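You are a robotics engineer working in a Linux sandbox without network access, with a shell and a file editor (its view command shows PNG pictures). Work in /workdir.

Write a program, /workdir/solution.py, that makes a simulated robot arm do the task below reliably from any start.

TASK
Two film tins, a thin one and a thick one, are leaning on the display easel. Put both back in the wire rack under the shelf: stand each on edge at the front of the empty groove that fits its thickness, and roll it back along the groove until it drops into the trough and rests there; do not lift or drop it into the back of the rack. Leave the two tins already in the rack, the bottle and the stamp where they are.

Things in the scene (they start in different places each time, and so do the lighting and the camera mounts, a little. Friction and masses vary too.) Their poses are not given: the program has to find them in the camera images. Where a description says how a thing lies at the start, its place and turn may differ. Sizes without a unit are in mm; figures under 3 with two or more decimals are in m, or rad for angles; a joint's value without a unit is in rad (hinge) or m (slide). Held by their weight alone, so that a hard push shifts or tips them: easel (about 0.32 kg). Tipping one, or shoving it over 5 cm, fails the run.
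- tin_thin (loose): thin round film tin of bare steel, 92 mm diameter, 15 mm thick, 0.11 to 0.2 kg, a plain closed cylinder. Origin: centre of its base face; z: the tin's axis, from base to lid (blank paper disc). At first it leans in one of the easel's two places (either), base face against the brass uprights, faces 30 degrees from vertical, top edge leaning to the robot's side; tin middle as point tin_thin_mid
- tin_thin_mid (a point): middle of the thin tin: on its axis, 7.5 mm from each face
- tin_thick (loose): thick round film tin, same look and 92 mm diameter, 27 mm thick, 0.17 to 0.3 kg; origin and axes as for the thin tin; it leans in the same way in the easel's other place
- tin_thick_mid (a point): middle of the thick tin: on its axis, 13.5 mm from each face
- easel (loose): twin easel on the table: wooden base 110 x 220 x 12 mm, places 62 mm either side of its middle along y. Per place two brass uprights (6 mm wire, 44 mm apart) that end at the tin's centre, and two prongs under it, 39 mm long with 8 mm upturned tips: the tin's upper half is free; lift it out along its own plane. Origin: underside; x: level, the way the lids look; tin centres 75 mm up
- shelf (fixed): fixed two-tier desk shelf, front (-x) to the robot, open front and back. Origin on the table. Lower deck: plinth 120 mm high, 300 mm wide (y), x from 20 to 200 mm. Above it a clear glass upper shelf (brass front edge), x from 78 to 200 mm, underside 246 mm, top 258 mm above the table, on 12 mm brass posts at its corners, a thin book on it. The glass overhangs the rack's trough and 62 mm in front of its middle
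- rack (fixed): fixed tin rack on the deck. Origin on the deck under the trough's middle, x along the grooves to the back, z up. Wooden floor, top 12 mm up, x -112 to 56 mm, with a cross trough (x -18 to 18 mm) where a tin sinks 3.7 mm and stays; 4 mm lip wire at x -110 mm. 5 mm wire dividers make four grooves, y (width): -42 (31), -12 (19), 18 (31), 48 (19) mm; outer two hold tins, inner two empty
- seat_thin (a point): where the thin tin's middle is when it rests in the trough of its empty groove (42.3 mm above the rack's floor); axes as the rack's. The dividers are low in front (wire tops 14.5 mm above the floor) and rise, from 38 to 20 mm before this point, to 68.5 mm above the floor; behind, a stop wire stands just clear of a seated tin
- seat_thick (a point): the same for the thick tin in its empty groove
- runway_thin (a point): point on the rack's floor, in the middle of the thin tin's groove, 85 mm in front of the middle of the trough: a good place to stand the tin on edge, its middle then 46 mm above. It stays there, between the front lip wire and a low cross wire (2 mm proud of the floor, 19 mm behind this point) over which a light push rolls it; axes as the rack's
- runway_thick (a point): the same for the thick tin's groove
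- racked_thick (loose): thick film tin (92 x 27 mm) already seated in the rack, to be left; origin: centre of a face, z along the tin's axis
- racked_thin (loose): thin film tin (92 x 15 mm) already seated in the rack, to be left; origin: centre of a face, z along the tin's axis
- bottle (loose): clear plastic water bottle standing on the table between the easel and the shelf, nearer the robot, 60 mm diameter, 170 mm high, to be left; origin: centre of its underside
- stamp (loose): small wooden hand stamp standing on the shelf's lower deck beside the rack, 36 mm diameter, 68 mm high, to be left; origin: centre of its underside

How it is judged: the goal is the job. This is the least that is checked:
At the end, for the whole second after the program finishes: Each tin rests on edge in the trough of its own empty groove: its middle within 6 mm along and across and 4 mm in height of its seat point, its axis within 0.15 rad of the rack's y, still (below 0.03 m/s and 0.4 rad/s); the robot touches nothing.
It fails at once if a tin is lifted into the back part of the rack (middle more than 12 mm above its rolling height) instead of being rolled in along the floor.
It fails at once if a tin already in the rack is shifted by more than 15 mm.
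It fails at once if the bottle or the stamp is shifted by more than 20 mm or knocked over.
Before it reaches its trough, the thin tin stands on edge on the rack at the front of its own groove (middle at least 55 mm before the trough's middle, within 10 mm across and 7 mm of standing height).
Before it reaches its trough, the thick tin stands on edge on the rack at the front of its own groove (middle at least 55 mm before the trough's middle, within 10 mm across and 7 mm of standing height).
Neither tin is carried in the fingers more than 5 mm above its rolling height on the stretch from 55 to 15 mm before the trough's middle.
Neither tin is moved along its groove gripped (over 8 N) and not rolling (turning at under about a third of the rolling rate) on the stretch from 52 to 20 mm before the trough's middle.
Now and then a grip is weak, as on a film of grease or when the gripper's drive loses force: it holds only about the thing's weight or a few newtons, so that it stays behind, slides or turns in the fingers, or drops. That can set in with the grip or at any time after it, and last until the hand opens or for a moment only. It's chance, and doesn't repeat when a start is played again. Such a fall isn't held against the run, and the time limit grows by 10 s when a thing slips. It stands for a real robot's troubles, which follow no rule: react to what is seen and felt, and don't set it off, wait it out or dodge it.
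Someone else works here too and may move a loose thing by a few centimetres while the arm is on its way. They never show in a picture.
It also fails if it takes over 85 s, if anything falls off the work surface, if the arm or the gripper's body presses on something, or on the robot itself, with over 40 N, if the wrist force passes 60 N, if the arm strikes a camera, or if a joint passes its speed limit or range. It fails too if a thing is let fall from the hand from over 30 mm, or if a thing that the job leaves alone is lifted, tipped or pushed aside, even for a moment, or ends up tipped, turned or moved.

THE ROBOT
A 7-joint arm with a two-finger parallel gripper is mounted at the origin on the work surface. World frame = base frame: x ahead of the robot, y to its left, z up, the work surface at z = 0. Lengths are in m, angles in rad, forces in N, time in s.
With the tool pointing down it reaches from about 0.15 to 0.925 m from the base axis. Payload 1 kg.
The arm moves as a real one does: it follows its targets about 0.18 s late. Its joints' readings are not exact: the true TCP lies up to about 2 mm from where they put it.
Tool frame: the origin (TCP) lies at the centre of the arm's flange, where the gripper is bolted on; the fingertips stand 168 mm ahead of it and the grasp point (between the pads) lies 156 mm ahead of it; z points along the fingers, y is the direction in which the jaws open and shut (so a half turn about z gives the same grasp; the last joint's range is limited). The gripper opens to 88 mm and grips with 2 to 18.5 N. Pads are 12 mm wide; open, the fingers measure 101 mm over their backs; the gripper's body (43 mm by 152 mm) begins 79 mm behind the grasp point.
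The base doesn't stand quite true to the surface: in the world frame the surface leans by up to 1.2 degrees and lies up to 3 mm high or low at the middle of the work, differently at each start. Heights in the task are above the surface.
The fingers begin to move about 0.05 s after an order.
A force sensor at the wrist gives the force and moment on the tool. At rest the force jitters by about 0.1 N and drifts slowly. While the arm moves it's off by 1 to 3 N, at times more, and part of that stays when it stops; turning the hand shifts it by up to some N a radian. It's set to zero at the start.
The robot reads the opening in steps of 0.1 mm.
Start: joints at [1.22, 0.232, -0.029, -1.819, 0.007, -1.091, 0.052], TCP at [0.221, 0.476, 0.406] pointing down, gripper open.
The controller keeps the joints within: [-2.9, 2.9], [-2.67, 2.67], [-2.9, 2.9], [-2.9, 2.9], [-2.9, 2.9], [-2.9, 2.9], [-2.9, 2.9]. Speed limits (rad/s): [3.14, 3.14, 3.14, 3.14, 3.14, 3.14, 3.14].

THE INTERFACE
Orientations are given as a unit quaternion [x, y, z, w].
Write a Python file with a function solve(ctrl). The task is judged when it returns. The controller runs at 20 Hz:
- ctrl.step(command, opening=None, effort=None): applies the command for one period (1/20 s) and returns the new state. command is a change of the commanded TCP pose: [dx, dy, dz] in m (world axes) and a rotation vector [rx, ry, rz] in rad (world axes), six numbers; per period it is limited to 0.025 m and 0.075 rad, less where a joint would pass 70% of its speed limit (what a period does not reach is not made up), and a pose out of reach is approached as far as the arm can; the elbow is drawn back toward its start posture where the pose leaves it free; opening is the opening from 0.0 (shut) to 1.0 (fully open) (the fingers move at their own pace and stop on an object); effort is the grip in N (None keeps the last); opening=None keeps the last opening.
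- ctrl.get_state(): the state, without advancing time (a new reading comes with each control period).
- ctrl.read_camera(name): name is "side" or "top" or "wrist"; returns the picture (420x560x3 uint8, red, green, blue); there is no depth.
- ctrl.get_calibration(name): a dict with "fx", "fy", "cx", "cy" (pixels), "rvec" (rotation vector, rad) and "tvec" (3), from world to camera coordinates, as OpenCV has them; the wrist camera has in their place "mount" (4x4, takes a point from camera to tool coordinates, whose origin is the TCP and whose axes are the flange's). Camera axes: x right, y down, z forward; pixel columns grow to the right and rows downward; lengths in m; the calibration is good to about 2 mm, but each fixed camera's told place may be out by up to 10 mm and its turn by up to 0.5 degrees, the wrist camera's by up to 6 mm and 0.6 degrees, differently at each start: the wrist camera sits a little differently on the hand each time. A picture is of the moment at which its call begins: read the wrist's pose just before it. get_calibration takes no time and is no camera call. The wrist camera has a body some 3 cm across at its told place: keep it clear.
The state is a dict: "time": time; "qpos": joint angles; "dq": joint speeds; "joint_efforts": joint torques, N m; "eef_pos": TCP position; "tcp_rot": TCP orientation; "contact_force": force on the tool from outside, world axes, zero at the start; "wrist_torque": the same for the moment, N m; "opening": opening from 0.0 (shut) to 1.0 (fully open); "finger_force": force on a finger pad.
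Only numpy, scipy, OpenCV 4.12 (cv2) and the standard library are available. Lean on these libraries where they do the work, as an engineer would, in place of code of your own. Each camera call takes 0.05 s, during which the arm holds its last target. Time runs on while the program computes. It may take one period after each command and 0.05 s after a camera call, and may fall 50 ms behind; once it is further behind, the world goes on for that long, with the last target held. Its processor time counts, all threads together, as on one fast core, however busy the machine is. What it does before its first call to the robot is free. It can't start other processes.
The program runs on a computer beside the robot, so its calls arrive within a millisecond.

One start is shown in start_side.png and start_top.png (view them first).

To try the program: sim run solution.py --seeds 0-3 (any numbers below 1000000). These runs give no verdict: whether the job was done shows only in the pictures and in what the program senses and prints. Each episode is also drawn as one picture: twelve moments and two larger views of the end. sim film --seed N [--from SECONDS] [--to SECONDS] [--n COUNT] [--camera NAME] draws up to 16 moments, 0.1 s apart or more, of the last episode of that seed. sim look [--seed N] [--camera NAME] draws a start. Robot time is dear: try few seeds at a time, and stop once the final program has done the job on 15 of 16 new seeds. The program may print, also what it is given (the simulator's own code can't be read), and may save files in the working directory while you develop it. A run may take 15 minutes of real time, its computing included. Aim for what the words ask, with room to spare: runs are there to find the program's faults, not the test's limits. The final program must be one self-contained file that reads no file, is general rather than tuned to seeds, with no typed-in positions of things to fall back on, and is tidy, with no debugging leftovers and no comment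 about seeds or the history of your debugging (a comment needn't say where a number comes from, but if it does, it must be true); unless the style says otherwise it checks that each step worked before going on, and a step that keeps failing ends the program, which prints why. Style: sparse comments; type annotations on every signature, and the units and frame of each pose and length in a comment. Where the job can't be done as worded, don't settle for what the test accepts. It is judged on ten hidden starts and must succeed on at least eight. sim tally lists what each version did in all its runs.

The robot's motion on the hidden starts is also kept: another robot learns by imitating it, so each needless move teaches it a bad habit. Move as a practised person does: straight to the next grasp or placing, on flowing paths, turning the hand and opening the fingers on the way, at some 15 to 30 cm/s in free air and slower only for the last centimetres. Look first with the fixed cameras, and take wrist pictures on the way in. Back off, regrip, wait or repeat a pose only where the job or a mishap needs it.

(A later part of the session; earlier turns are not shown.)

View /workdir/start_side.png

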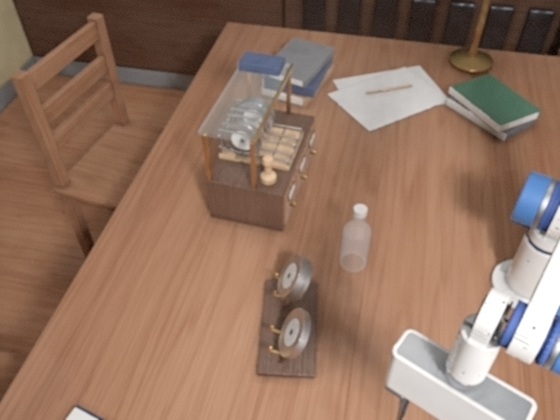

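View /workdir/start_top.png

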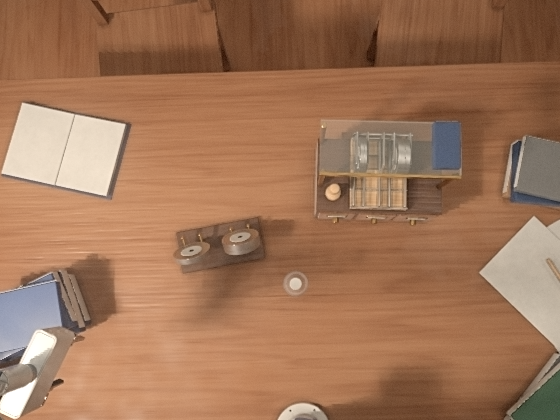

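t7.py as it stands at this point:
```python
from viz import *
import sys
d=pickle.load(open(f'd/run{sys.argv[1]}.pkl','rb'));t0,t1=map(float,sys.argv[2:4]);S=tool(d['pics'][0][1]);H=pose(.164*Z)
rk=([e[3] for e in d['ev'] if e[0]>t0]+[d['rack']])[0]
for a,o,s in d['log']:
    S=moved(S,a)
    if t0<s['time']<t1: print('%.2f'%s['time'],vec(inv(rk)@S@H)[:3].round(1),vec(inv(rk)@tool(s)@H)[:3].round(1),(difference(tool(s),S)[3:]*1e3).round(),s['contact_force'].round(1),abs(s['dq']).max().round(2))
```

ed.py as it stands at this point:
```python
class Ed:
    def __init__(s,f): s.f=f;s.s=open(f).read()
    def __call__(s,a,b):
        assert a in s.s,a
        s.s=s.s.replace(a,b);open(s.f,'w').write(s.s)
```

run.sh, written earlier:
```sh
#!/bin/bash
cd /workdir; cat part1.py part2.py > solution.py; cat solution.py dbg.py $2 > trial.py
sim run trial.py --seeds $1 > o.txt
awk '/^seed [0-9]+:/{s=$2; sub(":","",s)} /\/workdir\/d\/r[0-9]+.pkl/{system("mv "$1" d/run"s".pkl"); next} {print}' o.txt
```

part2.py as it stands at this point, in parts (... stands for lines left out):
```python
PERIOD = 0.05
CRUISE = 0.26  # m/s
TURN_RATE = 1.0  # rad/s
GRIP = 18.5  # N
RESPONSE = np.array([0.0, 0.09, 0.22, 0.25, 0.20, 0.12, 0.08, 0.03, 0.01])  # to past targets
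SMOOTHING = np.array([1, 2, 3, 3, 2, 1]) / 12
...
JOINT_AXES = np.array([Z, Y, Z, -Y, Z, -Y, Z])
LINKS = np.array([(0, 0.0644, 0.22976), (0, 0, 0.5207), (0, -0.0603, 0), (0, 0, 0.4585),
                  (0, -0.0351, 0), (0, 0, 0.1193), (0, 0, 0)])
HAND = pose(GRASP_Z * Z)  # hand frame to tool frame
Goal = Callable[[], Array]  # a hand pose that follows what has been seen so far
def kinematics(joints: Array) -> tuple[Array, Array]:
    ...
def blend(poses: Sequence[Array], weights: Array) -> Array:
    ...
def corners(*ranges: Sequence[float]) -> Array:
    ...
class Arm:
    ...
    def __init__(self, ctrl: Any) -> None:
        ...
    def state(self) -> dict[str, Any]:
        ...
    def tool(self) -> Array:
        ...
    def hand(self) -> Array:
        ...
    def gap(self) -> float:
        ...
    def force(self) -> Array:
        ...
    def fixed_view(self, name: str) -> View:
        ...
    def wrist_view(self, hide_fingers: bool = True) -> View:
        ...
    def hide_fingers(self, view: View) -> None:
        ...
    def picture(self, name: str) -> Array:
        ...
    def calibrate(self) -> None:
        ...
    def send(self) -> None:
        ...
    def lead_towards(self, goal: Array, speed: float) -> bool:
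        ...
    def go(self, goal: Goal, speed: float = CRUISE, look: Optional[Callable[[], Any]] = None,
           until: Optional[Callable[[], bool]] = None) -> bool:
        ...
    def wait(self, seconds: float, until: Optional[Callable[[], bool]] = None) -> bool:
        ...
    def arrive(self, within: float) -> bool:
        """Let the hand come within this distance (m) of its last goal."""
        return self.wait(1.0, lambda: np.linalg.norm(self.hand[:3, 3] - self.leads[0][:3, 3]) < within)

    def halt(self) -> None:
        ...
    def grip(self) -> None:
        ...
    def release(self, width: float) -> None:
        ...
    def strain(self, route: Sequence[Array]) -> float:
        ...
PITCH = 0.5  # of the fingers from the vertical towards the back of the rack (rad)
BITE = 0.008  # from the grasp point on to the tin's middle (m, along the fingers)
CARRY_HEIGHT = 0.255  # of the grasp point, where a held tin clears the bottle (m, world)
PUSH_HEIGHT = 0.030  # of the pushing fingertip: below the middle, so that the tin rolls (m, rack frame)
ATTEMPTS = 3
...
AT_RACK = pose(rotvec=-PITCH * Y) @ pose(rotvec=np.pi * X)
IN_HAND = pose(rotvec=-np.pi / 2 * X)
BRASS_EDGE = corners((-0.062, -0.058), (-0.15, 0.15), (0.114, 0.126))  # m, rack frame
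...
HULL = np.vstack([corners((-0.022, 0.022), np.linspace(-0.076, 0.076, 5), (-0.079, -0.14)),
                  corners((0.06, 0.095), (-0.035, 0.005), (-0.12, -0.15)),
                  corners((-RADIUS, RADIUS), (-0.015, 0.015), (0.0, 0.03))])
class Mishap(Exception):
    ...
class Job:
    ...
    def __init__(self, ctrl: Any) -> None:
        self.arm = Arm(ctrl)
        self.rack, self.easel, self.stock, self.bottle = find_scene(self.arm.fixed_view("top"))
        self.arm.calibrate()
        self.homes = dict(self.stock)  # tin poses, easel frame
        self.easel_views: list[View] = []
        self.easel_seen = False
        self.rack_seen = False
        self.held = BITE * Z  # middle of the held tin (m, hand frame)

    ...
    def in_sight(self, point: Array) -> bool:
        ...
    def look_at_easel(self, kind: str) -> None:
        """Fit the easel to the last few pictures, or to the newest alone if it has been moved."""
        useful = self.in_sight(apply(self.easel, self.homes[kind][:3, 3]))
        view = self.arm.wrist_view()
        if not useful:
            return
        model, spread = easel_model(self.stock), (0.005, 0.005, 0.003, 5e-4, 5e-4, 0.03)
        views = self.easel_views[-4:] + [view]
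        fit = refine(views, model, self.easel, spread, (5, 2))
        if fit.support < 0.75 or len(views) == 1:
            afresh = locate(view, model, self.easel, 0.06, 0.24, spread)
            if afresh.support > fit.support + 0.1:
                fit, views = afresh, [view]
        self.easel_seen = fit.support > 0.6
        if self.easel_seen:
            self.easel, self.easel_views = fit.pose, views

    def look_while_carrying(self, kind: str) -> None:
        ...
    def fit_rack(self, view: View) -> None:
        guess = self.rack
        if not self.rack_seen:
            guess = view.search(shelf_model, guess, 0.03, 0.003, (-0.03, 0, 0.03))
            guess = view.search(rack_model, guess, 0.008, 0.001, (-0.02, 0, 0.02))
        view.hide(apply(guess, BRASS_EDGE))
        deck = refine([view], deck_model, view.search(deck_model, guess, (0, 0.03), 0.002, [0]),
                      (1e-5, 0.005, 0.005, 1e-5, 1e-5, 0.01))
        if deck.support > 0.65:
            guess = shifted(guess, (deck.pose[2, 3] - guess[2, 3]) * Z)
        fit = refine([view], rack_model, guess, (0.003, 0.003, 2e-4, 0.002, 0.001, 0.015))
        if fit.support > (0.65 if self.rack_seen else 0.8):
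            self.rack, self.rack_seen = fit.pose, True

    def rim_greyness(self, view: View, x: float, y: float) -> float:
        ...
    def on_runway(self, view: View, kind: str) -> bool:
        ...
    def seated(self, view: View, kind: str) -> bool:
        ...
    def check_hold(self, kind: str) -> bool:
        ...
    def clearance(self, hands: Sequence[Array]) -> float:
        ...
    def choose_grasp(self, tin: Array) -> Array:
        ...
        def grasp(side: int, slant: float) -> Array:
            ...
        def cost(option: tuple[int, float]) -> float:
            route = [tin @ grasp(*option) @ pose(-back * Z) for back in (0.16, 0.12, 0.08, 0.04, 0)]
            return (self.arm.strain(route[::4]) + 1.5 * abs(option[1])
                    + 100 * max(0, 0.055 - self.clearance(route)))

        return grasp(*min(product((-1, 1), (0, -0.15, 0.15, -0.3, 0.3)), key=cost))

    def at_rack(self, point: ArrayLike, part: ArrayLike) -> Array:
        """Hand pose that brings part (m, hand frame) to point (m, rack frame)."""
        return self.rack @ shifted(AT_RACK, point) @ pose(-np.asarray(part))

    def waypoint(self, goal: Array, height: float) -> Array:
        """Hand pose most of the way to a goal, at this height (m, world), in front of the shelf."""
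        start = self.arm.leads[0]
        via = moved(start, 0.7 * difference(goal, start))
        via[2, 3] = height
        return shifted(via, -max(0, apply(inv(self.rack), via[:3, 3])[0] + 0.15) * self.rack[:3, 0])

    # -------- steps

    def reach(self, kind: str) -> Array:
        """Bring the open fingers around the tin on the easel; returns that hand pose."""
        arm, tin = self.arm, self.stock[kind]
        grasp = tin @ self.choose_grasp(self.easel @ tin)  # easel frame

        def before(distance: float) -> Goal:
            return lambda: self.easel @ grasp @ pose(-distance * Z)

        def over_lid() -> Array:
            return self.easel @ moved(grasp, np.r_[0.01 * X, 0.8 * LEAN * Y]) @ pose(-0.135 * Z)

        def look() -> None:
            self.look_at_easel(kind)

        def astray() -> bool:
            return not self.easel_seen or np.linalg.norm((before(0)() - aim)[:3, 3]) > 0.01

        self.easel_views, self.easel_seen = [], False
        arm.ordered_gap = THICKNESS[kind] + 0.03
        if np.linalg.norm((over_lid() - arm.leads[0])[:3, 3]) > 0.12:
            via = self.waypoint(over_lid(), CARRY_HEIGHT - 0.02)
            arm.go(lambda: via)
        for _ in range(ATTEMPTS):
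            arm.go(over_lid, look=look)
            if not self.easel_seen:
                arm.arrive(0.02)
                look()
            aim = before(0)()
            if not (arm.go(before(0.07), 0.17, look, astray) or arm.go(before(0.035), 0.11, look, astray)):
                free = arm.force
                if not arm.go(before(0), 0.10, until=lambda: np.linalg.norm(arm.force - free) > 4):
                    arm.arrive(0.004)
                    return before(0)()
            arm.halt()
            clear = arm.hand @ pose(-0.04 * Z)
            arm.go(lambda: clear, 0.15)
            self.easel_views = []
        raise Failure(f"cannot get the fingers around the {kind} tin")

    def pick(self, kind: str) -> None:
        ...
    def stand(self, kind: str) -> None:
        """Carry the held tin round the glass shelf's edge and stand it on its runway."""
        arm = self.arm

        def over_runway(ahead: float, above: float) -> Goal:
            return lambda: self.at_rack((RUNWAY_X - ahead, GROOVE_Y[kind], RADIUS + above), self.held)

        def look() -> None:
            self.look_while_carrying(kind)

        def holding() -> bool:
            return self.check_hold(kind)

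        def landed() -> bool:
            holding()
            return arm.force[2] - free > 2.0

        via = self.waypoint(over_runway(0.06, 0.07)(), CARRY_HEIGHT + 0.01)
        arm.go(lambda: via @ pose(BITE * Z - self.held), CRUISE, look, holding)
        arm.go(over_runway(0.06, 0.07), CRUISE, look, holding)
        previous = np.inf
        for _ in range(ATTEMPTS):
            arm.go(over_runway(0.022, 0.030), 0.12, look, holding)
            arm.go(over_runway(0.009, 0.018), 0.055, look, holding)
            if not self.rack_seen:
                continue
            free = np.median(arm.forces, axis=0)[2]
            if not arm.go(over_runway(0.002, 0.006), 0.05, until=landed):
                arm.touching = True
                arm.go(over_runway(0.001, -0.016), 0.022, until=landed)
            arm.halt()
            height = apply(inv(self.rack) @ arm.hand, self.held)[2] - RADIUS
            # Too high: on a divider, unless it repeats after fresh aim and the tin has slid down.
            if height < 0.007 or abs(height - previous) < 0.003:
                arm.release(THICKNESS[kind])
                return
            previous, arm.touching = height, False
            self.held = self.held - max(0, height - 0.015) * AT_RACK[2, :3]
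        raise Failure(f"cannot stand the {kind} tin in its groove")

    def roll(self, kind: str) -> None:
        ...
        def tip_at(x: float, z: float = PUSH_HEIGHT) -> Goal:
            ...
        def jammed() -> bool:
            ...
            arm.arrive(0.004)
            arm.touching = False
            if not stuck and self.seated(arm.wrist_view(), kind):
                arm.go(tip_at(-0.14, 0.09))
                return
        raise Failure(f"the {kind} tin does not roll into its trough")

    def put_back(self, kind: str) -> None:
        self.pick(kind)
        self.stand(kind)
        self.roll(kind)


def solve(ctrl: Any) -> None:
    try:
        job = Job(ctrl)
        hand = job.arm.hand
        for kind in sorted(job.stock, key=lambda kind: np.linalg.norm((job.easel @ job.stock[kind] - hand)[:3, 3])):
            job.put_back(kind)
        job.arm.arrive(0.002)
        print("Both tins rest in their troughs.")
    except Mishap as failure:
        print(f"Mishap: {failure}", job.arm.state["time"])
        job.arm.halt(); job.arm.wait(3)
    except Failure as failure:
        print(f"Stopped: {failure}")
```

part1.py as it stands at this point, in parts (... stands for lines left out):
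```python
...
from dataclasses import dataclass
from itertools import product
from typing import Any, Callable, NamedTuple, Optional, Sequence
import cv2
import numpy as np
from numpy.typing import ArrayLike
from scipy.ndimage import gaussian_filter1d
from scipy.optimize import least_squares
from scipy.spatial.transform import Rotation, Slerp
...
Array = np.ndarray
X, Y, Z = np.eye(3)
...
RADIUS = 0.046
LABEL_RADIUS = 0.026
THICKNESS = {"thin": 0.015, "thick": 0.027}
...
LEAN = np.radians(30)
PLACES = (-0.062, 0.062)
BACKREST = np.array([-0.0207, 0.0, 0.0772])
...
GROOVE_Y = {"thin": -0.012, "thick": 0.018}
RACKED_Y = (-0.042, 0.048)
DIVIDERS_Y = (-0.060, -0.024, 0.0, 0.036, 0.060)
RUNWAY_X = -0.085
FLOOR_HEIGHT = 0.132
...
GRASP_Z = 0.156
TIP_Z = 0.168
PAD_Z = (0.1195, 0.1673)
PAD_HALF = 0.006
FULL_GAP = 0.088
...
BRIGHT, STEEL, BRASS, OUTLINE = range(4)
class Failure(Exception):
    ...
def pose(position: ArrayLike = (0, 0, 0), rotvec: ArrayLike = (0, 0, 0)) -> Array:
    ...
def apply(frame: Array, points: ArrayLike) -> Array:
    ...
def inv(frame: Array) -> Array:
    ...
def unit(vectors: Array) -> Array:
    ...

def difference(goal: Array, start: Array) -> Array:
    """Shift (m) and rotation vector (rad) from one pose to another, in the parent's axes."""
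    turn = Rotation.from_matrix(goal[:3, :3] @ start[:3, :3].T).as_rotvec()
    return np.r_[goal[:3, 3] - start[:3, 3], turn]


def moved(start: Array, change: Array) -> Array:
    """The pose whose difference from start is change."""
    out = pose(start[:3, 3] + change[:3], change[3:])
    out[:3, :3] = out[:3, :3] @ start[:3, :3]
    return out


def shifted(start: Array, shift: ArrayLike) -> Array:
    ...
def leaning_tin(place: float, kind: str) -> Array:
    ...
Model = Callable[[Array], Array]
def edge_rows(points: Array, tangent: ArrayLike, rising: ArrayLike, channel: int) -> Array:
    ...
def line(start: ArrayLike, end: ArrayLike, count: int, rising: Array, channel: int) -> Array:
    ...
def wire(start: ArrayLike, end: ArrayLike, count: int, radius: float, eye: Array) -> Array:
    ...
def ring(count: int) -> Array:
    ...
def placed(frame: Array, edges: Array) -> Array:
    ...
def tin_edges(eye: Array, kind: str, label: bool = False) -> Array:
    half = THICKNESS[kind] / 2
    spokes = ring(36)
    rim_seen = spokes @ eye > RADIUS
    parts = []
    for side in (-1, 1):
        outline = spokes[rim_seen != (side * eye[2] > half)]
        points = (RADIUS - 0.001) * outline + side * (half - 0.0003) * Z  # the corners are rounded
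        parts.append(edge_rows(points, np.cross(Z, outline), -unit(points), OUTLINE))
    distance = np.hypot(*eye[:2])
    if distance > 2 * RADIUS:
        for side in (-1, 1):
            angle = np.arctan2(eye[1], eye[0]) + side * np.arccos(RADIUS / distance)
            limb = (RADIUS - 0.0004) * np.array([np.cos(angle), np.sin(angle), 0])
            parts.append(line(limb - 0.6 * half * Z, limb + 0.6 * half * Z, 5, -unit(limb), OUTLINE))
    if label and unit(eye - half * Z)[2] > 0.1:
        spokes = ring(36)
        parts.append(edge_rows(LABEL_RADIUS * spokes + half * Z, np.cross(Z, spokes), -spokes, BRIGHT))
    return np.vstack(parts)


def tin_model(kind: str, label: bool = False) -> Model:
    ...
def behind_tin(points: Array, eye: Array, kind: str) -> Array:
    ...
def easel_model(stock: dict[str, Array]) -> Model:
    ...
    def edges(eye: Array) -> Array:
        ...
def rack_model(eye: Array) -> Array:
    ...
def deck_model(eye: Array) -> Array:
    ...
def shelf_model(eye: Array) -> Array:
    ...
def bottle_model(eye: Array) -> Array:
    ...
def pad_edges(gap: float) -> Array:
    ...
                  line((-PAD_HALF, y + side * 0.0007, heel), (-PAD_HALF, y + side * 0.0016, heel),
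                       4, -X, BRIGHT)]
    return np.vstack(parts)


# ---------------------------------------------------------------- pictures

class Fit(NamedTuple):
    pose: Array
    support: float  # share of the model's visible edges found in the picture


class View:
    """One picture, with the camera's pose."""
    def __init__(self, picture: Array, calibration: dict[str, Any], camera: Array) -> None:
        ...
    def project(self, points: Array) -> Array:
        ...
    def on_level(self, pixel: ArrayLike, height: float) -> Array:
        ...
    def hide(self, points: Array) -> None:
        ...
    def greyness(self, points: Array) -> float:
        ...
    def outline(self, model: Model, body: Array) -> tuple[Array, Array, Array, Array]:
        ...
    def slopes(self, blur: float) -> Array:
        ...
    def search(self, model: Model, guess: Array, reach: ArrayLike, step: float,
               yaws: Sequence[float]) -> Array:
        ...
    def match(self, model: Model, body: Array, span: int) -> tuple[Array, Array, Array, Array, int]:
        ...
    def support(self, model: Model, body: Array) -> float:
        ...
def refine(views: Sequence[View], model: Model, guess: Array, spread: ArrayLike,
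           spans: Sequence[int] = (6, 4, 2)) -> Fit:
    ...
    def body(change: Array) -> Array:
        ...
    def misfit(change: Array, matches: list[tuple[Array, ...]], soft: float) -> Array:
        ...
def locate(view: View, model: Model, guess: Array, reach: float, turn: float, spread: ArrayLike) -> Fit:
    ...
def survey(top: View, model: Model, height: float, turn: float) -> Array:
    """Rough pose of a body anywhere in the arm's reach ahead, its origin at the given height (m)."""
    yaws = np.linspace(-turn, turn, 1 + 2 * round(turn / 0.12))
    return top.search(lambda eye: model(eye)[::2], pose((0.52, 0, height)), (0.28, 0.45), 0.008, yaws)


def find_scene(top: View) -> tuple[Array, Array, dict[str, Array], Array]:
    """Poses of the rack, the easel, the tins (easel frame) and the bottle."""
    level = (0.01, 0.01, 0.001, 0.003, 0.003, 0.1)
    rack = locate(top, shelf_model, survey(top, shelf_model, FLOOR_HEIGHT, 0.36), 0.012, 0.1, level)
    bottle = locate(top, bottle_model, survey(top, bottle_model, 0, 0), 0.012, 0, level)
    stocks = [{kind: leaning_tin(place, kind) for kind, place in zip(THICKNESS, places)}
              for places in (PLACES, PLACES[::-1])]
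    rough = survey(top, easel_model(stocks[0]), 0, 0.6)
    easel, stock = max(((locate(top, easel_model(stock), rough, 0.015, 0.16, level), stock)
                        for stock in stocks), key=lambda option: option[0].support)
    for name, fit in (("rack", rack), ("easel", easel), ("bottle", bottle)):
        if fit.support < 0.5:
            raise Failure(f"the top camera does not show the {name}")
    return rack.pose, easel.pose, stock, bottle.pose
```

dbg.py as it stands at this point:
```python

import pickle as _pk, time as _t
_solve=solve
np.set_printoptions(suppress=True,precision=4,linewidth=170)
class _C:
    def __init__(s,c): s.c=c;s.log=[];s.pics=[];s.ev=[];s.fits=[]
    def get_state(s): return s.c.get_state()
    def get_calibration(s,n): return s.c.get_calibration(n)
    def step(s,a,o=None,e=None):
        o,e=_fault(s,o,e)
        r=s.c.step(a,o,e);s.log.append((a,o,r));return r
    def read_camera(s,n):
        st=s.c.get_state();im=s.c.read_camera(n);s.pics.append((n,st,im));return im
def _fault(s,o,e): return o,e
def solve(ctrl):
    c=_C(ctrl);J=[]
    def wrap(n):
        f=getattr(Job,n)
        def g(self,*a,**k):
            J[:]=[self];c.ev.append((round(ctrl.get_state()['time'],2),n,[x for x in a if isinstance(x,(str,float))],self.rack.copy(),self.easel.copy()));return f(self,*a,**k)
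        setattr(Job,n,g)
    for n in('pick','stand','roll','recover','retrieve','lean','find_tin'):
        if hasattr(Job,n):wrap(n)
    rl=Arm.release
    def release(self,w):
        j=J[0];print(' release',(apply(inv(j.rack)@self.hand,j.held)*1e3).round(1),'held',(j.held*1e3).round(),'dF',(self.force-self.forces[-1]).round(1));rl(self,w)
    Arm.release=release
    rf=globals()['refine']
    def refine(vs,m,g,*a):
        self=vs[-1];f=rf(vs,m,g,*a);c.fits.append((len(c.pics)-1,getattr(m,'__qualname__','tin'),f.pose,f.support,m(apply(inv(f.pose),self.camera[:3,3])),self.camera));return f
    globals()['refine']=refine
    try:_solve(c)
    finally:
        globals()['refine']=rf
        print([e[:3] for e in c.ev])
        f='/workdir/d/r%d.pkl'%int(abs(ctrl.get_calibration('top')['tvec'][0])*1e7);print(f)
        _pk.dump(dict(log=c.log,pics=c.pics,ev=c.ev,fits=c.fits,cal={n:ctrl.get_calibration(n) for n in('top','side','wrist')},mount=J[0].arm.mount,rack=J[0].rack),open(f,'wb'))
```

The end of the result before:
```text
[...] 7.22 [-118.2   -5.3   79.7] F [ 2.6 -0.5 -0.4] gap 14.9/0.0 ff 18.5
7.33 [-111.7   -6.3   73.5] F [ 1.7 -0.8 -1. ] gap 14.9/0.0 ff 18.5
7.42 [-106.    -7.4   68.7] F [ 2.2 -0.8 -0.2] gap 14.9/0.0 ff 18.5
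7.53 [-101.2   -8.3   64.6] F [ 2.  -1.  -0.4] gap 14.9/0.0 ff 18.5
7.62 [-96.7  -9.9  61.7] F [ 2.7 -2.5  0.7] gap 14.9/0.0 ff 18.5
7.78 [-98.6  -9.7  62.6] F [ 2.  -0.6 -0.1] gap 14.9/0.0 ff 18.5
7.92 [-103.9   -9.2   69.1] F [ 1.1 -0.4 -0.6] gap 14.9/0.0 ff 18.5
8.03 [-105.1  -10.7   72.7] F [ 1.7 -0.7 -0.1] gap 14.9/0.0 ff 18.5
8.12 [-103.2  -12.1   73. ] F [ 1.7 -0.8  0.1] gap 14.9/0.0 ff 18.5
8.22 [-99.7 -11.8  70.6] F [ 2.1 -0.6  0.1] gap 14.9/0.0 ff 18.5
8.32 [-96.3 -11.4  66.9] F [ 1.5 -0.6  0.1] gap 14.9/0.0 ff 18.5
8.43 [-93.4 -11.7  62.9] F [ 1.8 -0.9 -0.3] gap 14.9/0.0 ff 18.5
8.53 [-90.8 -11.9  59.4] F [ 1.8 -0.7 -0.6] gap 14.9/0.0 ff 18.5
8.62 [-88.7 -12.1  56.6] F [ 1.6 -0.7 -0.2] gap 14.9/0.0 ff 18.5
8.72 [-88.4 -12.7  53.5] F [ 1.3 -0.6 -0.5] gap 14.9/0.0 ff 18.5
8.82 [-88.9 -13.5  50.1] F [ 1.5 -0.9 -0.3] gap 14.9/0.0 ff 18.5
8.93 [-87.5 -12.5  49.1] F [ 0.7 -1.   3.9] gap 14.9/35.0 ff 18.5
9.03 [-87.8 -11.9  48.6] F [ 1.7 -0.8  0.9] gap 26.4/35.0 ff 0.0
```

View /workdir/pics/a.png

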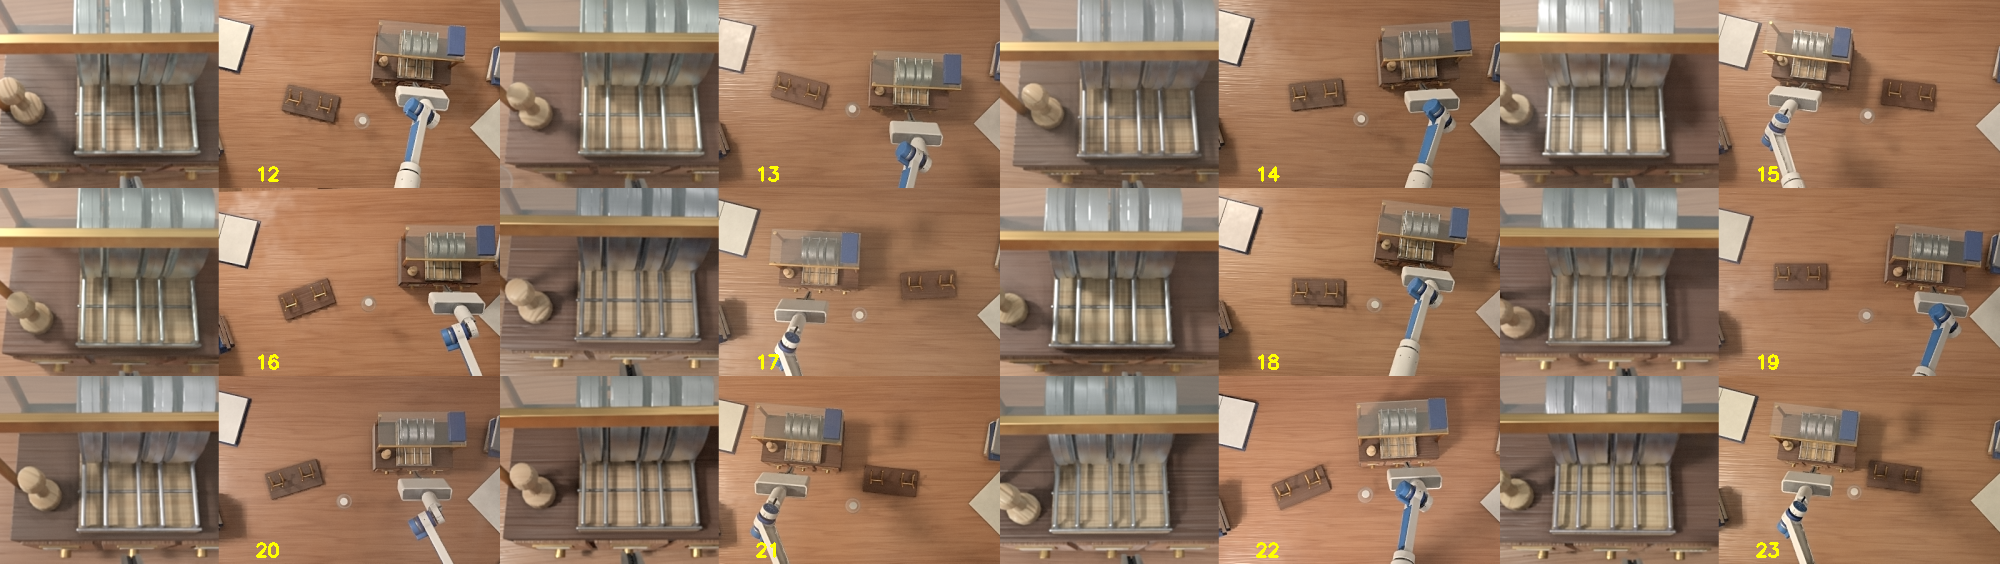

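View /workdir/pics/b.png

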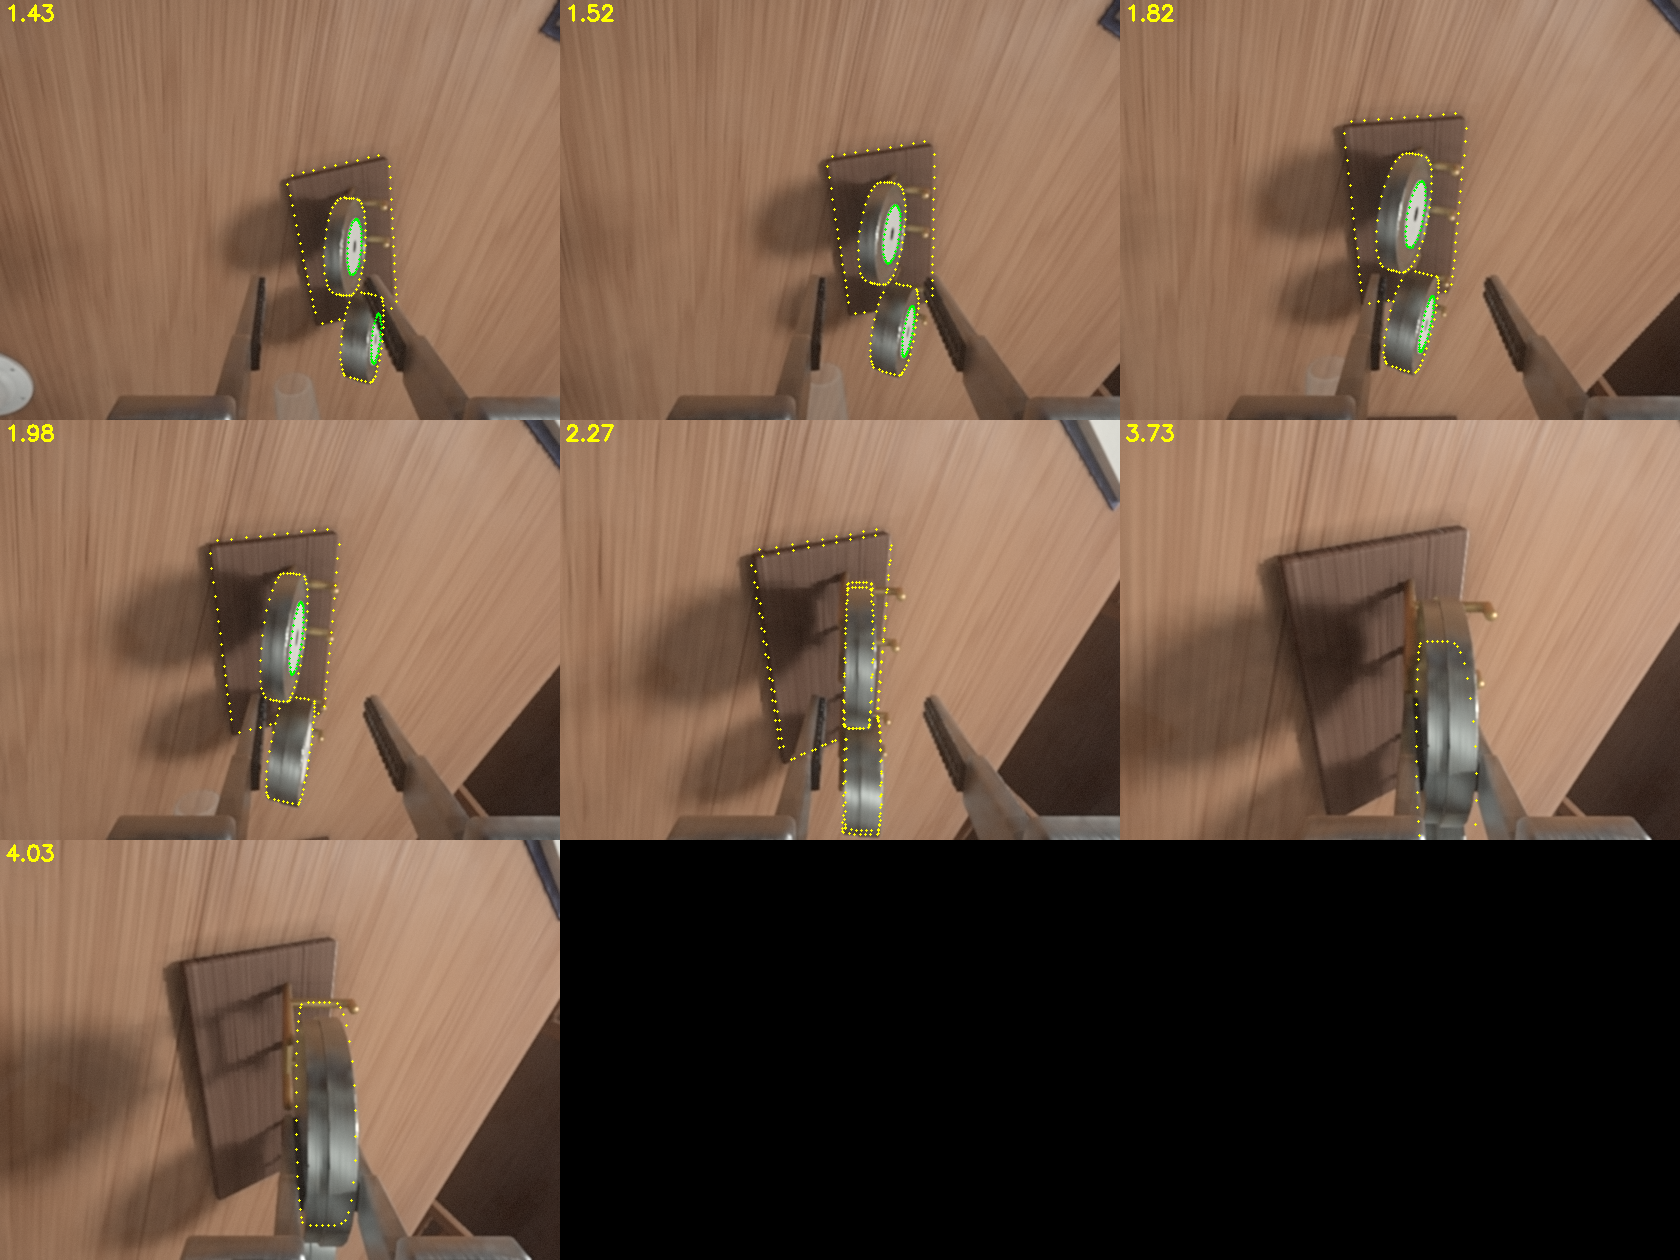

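```bash
cd /workdir; python3 t7.py 20 5.9 7.7 | awk 'NR%2'; python3 - <<'E'
from ed import Ed
rep=Ed('part2.py')
rep("""        if fit.support < 0.75 or len(views) == 1:
            afresh = locate(view, model, self.easel, 0.06, 0.24, spread)
            if afresh.support > fit.support + 0.1:
                fit, views = afresh, [view]
        self.easel_seen = fit.support > 0.6
""","""        first = len(views) == 1
        if first or fit.support < 0.75:
            afresh = locate(view, model, self.easel, 0.07, 0.24, spread)
            if first:
                fit = max(fit, afresh, key=lambda option: option.support)
            elif afresh.support > max(0.6, fit.support + 0.15) and distance(afresh.pose, fit.pose) > 0.012:
                fit, views = afresh, [view]
        self.easel_seen = fit.support > (0.65 if first else 0.4)
""")
Ed('part1.py')("def moved(",'''def distance(one: Array, other: Array) -> float:
    """Between the origins of two poses (m)."""
    return float(np.linalg.norm(one[:3, 3] - other[:3, 3]))


def moved(''')
e=Ed('part1.py');e("    distance = np.hypot(*eye[:2])\n    if distance >","    off_axis = np.hypot(*eye[:2])\n    if off_axis >");e("RADIUS / distance","RADIUS / off_axis")
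rep("np.linalg.norm(self.hand[:3, 3] - self.leads[0][:3, 3])","distance(self.hand, self.leads[0])")
rep("def before(distance: float) -> Goal:","def before(back: float) -> Goal:  # m along the fingers");rep("pose(-distance * Z)","pose(-back * Z)")
rep("np.linalg.norm((before(0)() - aim)[:3, 3])","distance(before(0)(), aim)")
rep("np.linalg.norm((over_lid() - arm.leads[0])[:3, 3])","distance(over_lid(), arm.leads[0])")
rep("np.linalg.norm((job.easel @ job.stock[kind] - hand)[:3, 3])","distance(job.easel @ job.stock[kind], hand)")
rep("""            return self.easel @ moved(grasp, np.r_[0.01 * X, 0.8 * LEAN * Y]) @ pose(-0.135 * Z)
""","""            return self.over_lid(grasp)
""")
rep('''    def waypoint''','''    def over_lid(self, grasp: Array) -> Array:
        """Hand pose on the way to a grasp (easel frame) from which the camera sees the tin's face."""
        return self.easel @ moved(grasp, np.r_[0.01 * X, 0.8 * LEAN * Y]) @ pose(-0.135 * Z)

    def waypoint''')
rep("        grasp = tin @ self.choose_grasp(self.easel @ tin)  # easel frame\n","        grasp = self.grasp = tin @ self.choose_grasp(self.easel @ tin)  # easel frame\n")
rep("        self.held = BITE * Z  # middle","        self.grasp = np.eye(4)  # hand pose of the latest grasp, easel frame\n        self.held = BITE * Z  # middle")
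rep("""            if not self.rack_seen:
                continue
""","""            if not self.rack_seen:
                continue
            arm.wait(1.0, lined_up)
""")
rep("""        def landed() -> bool:
""","""        def lined_up() -> bool:
            return abs(apply(inv(self.rack) @ arm.hand, self.held)[1] - GROOVE_Y[kind]) < 0.0015

        def landed() -> bool:
""")
rep("over_runway(0.009, 0.018), 0.055","over_runway(0.010, 0.020), 0.06")
rep("over_runway(0.022, 0.030), 0.12","over_runway(0.023, 0.032), 0.13")
rep("over_runway(0.002, 0.006), 0.05","over_runway(0.002, 0.008), 0.05");rep("-0.016), 0.022","-0.016), 0.02")
s=rep.s
rep(s[s.index("    def put_back"):s.index("def solve")],'''    # -------- mishaps

    def tin_on_easel(self, kind: str) -> bool:
        """Look from above whether the tin leans in its place; if so, note how."""
        arm = self.arm
        arm.go(lambda: self.over_lid(self.grasp))
        arm.arrive(0.005)
        view = arm.wrist_view()
        lid_out = self.easel @ self.homes[kind]
        for guess in (lid_out, lid_out @ pose(rotvec=np.pi * X)):
            fit = locate(view, tin_model(kind, True), guess, 0.012, 0, (0.003, 0.003, 0.005, 0.03, 0.05, 1e-4))
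            if fit.support > 0.75:
                found = inv(self.easel) @ fit.pose
                self.stock[kind] = found if distance(fit.pose, guess) > 0.006 else inv(self.easel) @ guess
                return True
        return False

    def tin_on_table(self, kind: str) -> Array:
        """Rough pose of a fallen tin, once a fixed camera shows it lying flat and still."""
        arm, model = self.arm, tin_model(kind)
        earlier: dict[str, Array] = {}
        for turn in range(10):
            for name in ("top", "side"):
                view = arm.fixed_view(name)
                rough = survey(view, model, THICKNESS[kind] / 2, 0)
                fit = locate(view, model, rough, 0.012, 0, ON_TABLE)
                if fit.support > 0.85:
                    if name in earlier and distance(fit.pose, earlier[name]) < 0.002:
                        return fit.pose
                    earlier[name] = fit.pose
            if turn == 3:  # the arm may be hiding it
                swing = 0.7 if arm.hand[1, 3] < 0 else -0.7
                aside = pose(0.08 * Z, swing * Z) @ arm.hand
                arm.go(lambda: aside)
            arm.wait(0.5)
        raise Failure(f"the fallen {kind} tin does not lie flat within reach")

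    def retrieve(self, kind: str, tin: Array) -> Array:
        """Lift a tin that lies flat; returns the hand pose in its frame.

        It is wider than the jaws, so they take it by the rim across a chord beside its middle.
        """
        arm = self.arm
        pinch = pose((-0.0205, 0, TIP_Z - GRASP_Z + 0.001 - THICKNESS[kind] / 2), np.pi * X)  # tin frame

        def cost(turned: Array) -> float:
            hand = turned @ pinch
            fingers = apply(inv(self.easel) @ hand, corners((-0.025, 0.01), (-0.05, 0.05), [0]))
            to_easel = (np.abs(fingers[:, :2]) - [0.055, 0.11]).max(axis=1).min()
            room = min(self.clearance([hand @ pose(-0.015 * X)]), to_easel + 0.02)
            return arm.strain([hand, self.easel @ self.homes[kind] @ pinch]) + 300 * max(0, 0.045 - room)

        tin = min((tin @ pose(rotvec=turn * Z) for turn in np.arange(12) * np.pi / 6), key=cost)
        arm.ordered_gap = FULL_GAP
        arm.go(lambda: tin @ shifted(pinch, (-0.015, 0, 0.23)))
        for height in (0.15, 0.06):
            if self.clearance([tin @ shifted(pinch, -0.015 * X)]) < 0.008:
                raise Failure(f"there is no room for the hand at the fallen {kind} tin")
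            arm.go(lambda: tin @ shifted(pinch, (-0.015, 0, height)), 0.2)
            fit = locate(arm.wrist_view(), tin_model(kind), tin, 0.035, 0, ON_TABLE)
            tin = fit.pose
            if fit.support < 0.6:
                raise Mishap(f"the wrist camera does not show the fallen {kind} tin")
        arm.go(lambda: tin @ shifted(pinch, (-0.015, 0, 0.01)), 0.1)
        arm.arrive(0.004)
        free, arm.touching = arm.force[2], True
        arm.go(lambda: tin @ shifted(pinch, (-0.015, 0, -0.02)), 0.02, until=lambda: arm.force[2] - free > 2)
        arm.halt()
        tin = shifted(tin, (arm.hand[2, 3] + 0.0015 - (tin @ pinch)[2, 3]) * Z)
        arm.go(lambda: tin @ shifted(pinch, -0.013 * X), 0.04)
        arm.go(lambda: tin @ pinch, 0.04)
        arm.arrive(0.0015)
        arm.grip()
        arm.go(lambda: tin @ shifted(pinch, 0.02 * Z), 0.06)
        arm.touching = False
        arm.go(lambda: tin @ shifted(pinch, 0.25 * Z), 0.18, until=self.check_pinch)
        return pinch

    def check_pinch(self) -> bool:
        if self.arm.gap < 0.07:
            raise Mishap("the fingers lost the fallen tin's rim")
        return False

    def lean(self, kind: str, pinch: Array) -> None:
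        """Lean a tin held by its rim (pinch: hand pose, tin frame) back in its place on the easel."""
        arm = self.arm

        def short_of_home(up: float, out: float) -> Goal:  # m, in the tin's plane and along its axis
            return lambda: self.easel @ self.homes[kind] @ shifted(pinch, (-up, 0, out))

        above = short_of_home(0.06, 0.02)()
        above[2, 3] = CARRY_HEIGHT + 0.02
        arm.go(lambda: above, 0.2, until=self.check_pinch)
        arm.go(short_of_home(0.05, 0.02), 0.2, until=self.check_pinch)
        arm.go(short_of_home(0.015, 0.004), 0.08)
        arm.arrive(0.005)
        free, arm.touching = arm.force, True
        arm.go(short_of_home(-0.012, 0.002), 0.025, until=lambda: np.linalg.norm(arm.force - free) > 3)
        arm.halt()
        arm.release(FULL_GAP)
        arm.go(short_of_home(0.06, 0.01), 0.12)

    def recover(self, kind: str) -> None:
        """Find a tin that got away and see that it leans on the easel or stands on its runway."""
        arm = self.arm
        arm.halt()
        arm.touching, arm.ordered_gap = False, THICKNESS[kind] + 0.03
        lookout = self.at_rack((-0.15, GROOVE_Y[kind], 0.07), np.zeros(3))
        if distance(arm.hand, lookout) < 0.1:
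            arm.go(lambda: lookout, 0.15)
            arm.arrive(0.003)
            if self.on_runway(arm.wrist_view(), kind):
                return
        elif distance(arm.hand, self.over_lid(self.grasp)) < 0.16 and arm.hand[2, 3] > 0.06:
            clear = arm.hand @ pose(min(0, arm.hand[2, 3] - 0.15) * Z)
            arm.go(lambda: clear, 0.15)
            if self.tin_on_easel(kind):
                return
        raised = shifted(arm.hand, (CARRY_HEIGHT - arm.hand[2, 3]) * Z)
        arm.go(lambda: raised)
        arm.arrive(0.02)
        self.lean(kind, self.retrieve(kind, self.tin_on_table(kind)))
        if not self.tin_on_easel(kind):
            raise Mishap(f"the {kind} tin does not lean on the easel")

    def put_back(self, kind: str) -> None:
        for attempt in range(ATTEMPTS + 1):
            try:
                if attempt:
                    self.recover(kind)
                if kind in self.stock:
                    self.pick(kind)
                    self.stand(kind)
                self.roll(kind)
                return
            except Mishap as mishap:
                print(f"Mishap: {mishap}")
        raise Failure(f"the {kind} tin keeps getting away")


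''')
rep('''    except Mishap as failure:
        print(f"Mishap: {failure}", job.arm.state["time"])
        job.arm.halt(); job.arm.wait(3)
''','')
e=Ed('part1.py')
e("    level = (0.01, 0.01, 0.001, 0.003, 0.003, 0.1)\n","");e(", level)",", ON_TABLE)")
e("class Fit(","ON_TABLE = (0.01, 0.01, 0.001, 0.001, 0.001, 0.1)  # spread of a level body's rough pose (m, rad, its axes)\n\n\nclass Fit(")
e("pose((0.52, 0, height)), (0.28, 0.45)","pose((0.5, 0, height)), (0.3, 0.5)")
E
cat > fault.py <<'E'
import sys
# usage: fault.py name condition
open(sys.argv[1],'w').write(f'''
def _fault(s,o,e):
    st=s.c.get_state();t=st['time'];ev=[x for x in s.ev if x[1]=='{sys.argv[2]}']
    if st['finger_force']>15 and not hasattr(s,'tg'): s.tg=t
    if ev and not hasattr(s,'t0') and ({sys.argv[3]}): s.t0=t;s.o=st['opening'];print('fault at',t)
    if hasattr(s,'t0') and t<s.t0+{sys.argv[4]} and o==0: return {sys.argv[5]}
    return o,e
''')
E
python3 fault.py fa.py pick "hasattr(s,'tg')" 0.8 "s.o+.012,2"; python3 fault.py fb.py stand "t>ev[0][0]+.5" 0.35 "s.o+.03,2"; ./run.sh 16,20 fa.py; ./run.sh 12-15 fb.py
```

```text
5.92 [-186.6  130.3  123.5] [-197.2  174.7  123. ] [-66.  11. 116.] [ 1.1 -0.8 -1.4] 0.71
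6.03 [-180.6  105.5  122.1] [-191.7  151.8  122.8] [-64.  12. 120.] [-0.1 -0.6 -1.3] 0.98
6.17 [-172.3   71.8  120.2] [-183.7  115.   120. ] [-58.  16. 112.] [ 1.5 -1.2  0.4] 1.16
6.28 [-166.1   48.6  119.6] [-180.2   99.2  117.6] [-72.  20. 135.] [ 1.1  0.6 -0.5] 1.57
6.38 [-161.9   33.3  119.9] [-177.7   84.7  116.3] [-78.  21. 141.] [ 0.8  0.5 -0.4] 1.69
6.53 [-157.2   16.7  120.3] [-172.4   65.9  117.8] [-75.  16. 139.] [ 1.7 -0.2 -0.8] 0.73
6.67 [-148.6   -5.9  118.2] [-165.9   47.7  118.3] [-79.  15. 150.] [ 1.5 -0.1 -0.7] 0.58
6.78 [-136.5  -25.3  110.8] [-160.5   33.6  117.3] [-86.  15. 163.] [ 0.9  0.8 -0.5] 0.78
6.88 [-122.3  -32.    97. ] [-151.3   15.7  113.4] [-65.  12. 131.] [ 0.9 -1.1  0.5] 0.91
7.03 [-107.8  -33.7   81.2] [-136.2   -0.6   99.1] [-40.  13.  92.] [ 1.4 -1.2  0.9] 0.72
7.17 [-101.4  -35.    74.9] [-121.9   -4.7   83.7] [-35.  14.  83.] [ 2.4 -0.5 -0.3] 0.53
7.28 [-96.2 -36.1  70.7] [-114.8   -5.8   76.4] [-34.  15.  82.] [ 1.8 -0.1 -0.3] 0.45
7.38 [-91.6 -37.   67. ] [-108.8   -6.9   70.9] [-34.  16.  80.] [ 1.7 -0.7 -0.5] 0.4
7.47 [-88.  -37.7  63.3] [-103.5   -7.8   66.6] [-34.  16.  79.] [ 1.8 -0.9  0.3] 0.36
7.58 [-85.3 -38.3  59.7] [-99.   -8.8  62.9] [-34.  15.  78.] [ 1.5 -2.1  2.2] 0.37
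seed 16: ran (29.2 s, 0.55 s of it while the program computed)
  peaks : {'wrist_N': 3.66, 'joint_speed': 0.54}
    fault at 3.3917
    Mishap: the thin tin is not in the fingers
     release [-84.9 -11.4  47.7] held [ 2. -0.  9.] dF [-2.   0.4  3.1]
     release [-84.8  18.1  46.2] held [0. 0. 8.] dF [-0.7  0.8  5. ]
    Both tins rest in their troughs.
    [(0.49, 'pick', ['thin']), (4.29, 'stand', ['thin']), (4.39, 'recover', ['thin']), (5.29, 'pick', ['thin']), (8.19, 'stand', ['thin']), (12.84, 'roll', ['thin']), (15.74, 'pick', ['thick']), (20.34, 'stand', ['thick']), (24.39, 'roll', ['thick'])]
seed 20: ran (28.89 s, 0.44 s of it while the program computed)
  peaks : {'wrist_N': 3.72, 'joint_speed': 0.51}
    fault at 3.2417
    Mishap: the thin tin is not in the fingers
     release [-84.7 -11.2  47. ] held [ 1.  0. 12.] dF [-0.8  0.4  3.8]
     release [-85.2  18.   46.6] held [ 1.  0. 10.] dF [-1.8 -0.4  3.7]
    Both tins rest in their troughs.
    [(0.49, 'pick', ['thin']), (4.14, 'stand', ['thin']), (4.24, 'recover', ['thin']), (5.14, 'pick', ['thin']), (8.04, 'stand', ['thin']), (12.69, 'roll', ['thin']), (15.59, 'pick', ['thick']), (20.19, 'stand', ['thick']), (24.14, 'roll', ['thick'])]
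2 run
seed 12: ran (14.2 s, 0.4 s of it while the program computed)
  peaks : {'wrist_N': 2.51, 'joint_speed': 0.48}
    fault at 5.0
    Mishap: the thin tin is not in the fingers
    Stopped: the fallen thin tin does not lie flat within reach
    [(0.5, 'pick', ['thin']), (4.45, 'stand', ['thin']), (5.5, 'recover', ['thin'])]
seed 13: ran (21.12 s, 0.42 s of it while the program computed)
  peaks : {'wrist_N': 2.12, 'joint_speed': 0.45}
    fault at 5.1167
    Mishap: the thin tin is not in the fingers
    Mishap: the wrist camera does not show the fallen thin tin
    Stopped: the fallen thin tin does not lie flat within reach
    [(0.52, 'pick', ['thin']), (4.57, 'stand', ['thin']), (5.62, 'recover', ['thin']), (11.32, 'retrieve', ['thin']), (12.57, 'recover', ['thin'])]
seed 14: ran (24.9 s, 0.4 s of it while the program computed)
  peaks : {'wrist_N': 5.31, 'joint_speed': 0.56}
    fault at 5.05
     release [-86.2 -12.3  44.2] held [ 0.  0. 42.] dF [-0.8  0.4  3.6]
     release [-86.5  18.5  48.5] held [0. 0. 8.] dF [-1.   0.5  4.7]
    Both tins rest in their troughs.
    [(0.5, 'pick', ['thin']), (4.5, 'stand', ['thin']), (8.75, 'roll', ['thin']), (11.65, 'pick', ['thick']), (16.3, 'stand', ['thick']), (20.15, 'roll', ['thick'])]
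seed 15: ran (16.16 s, 0.36 s of it while the program computed)
  peaks : {'wrist_N': 3.11, 'joint_speed': 0.48}
    fault at 6.9083
    Mishap: the thick tin is not in the fingers
    Stopped: the fallen thick tin does not lie flat within reach
    [(0.46, 'pick', ['thick']), (6.36, 'stand', ['thick']), (7.41, 'recover', ['thick'])]
4 run
```

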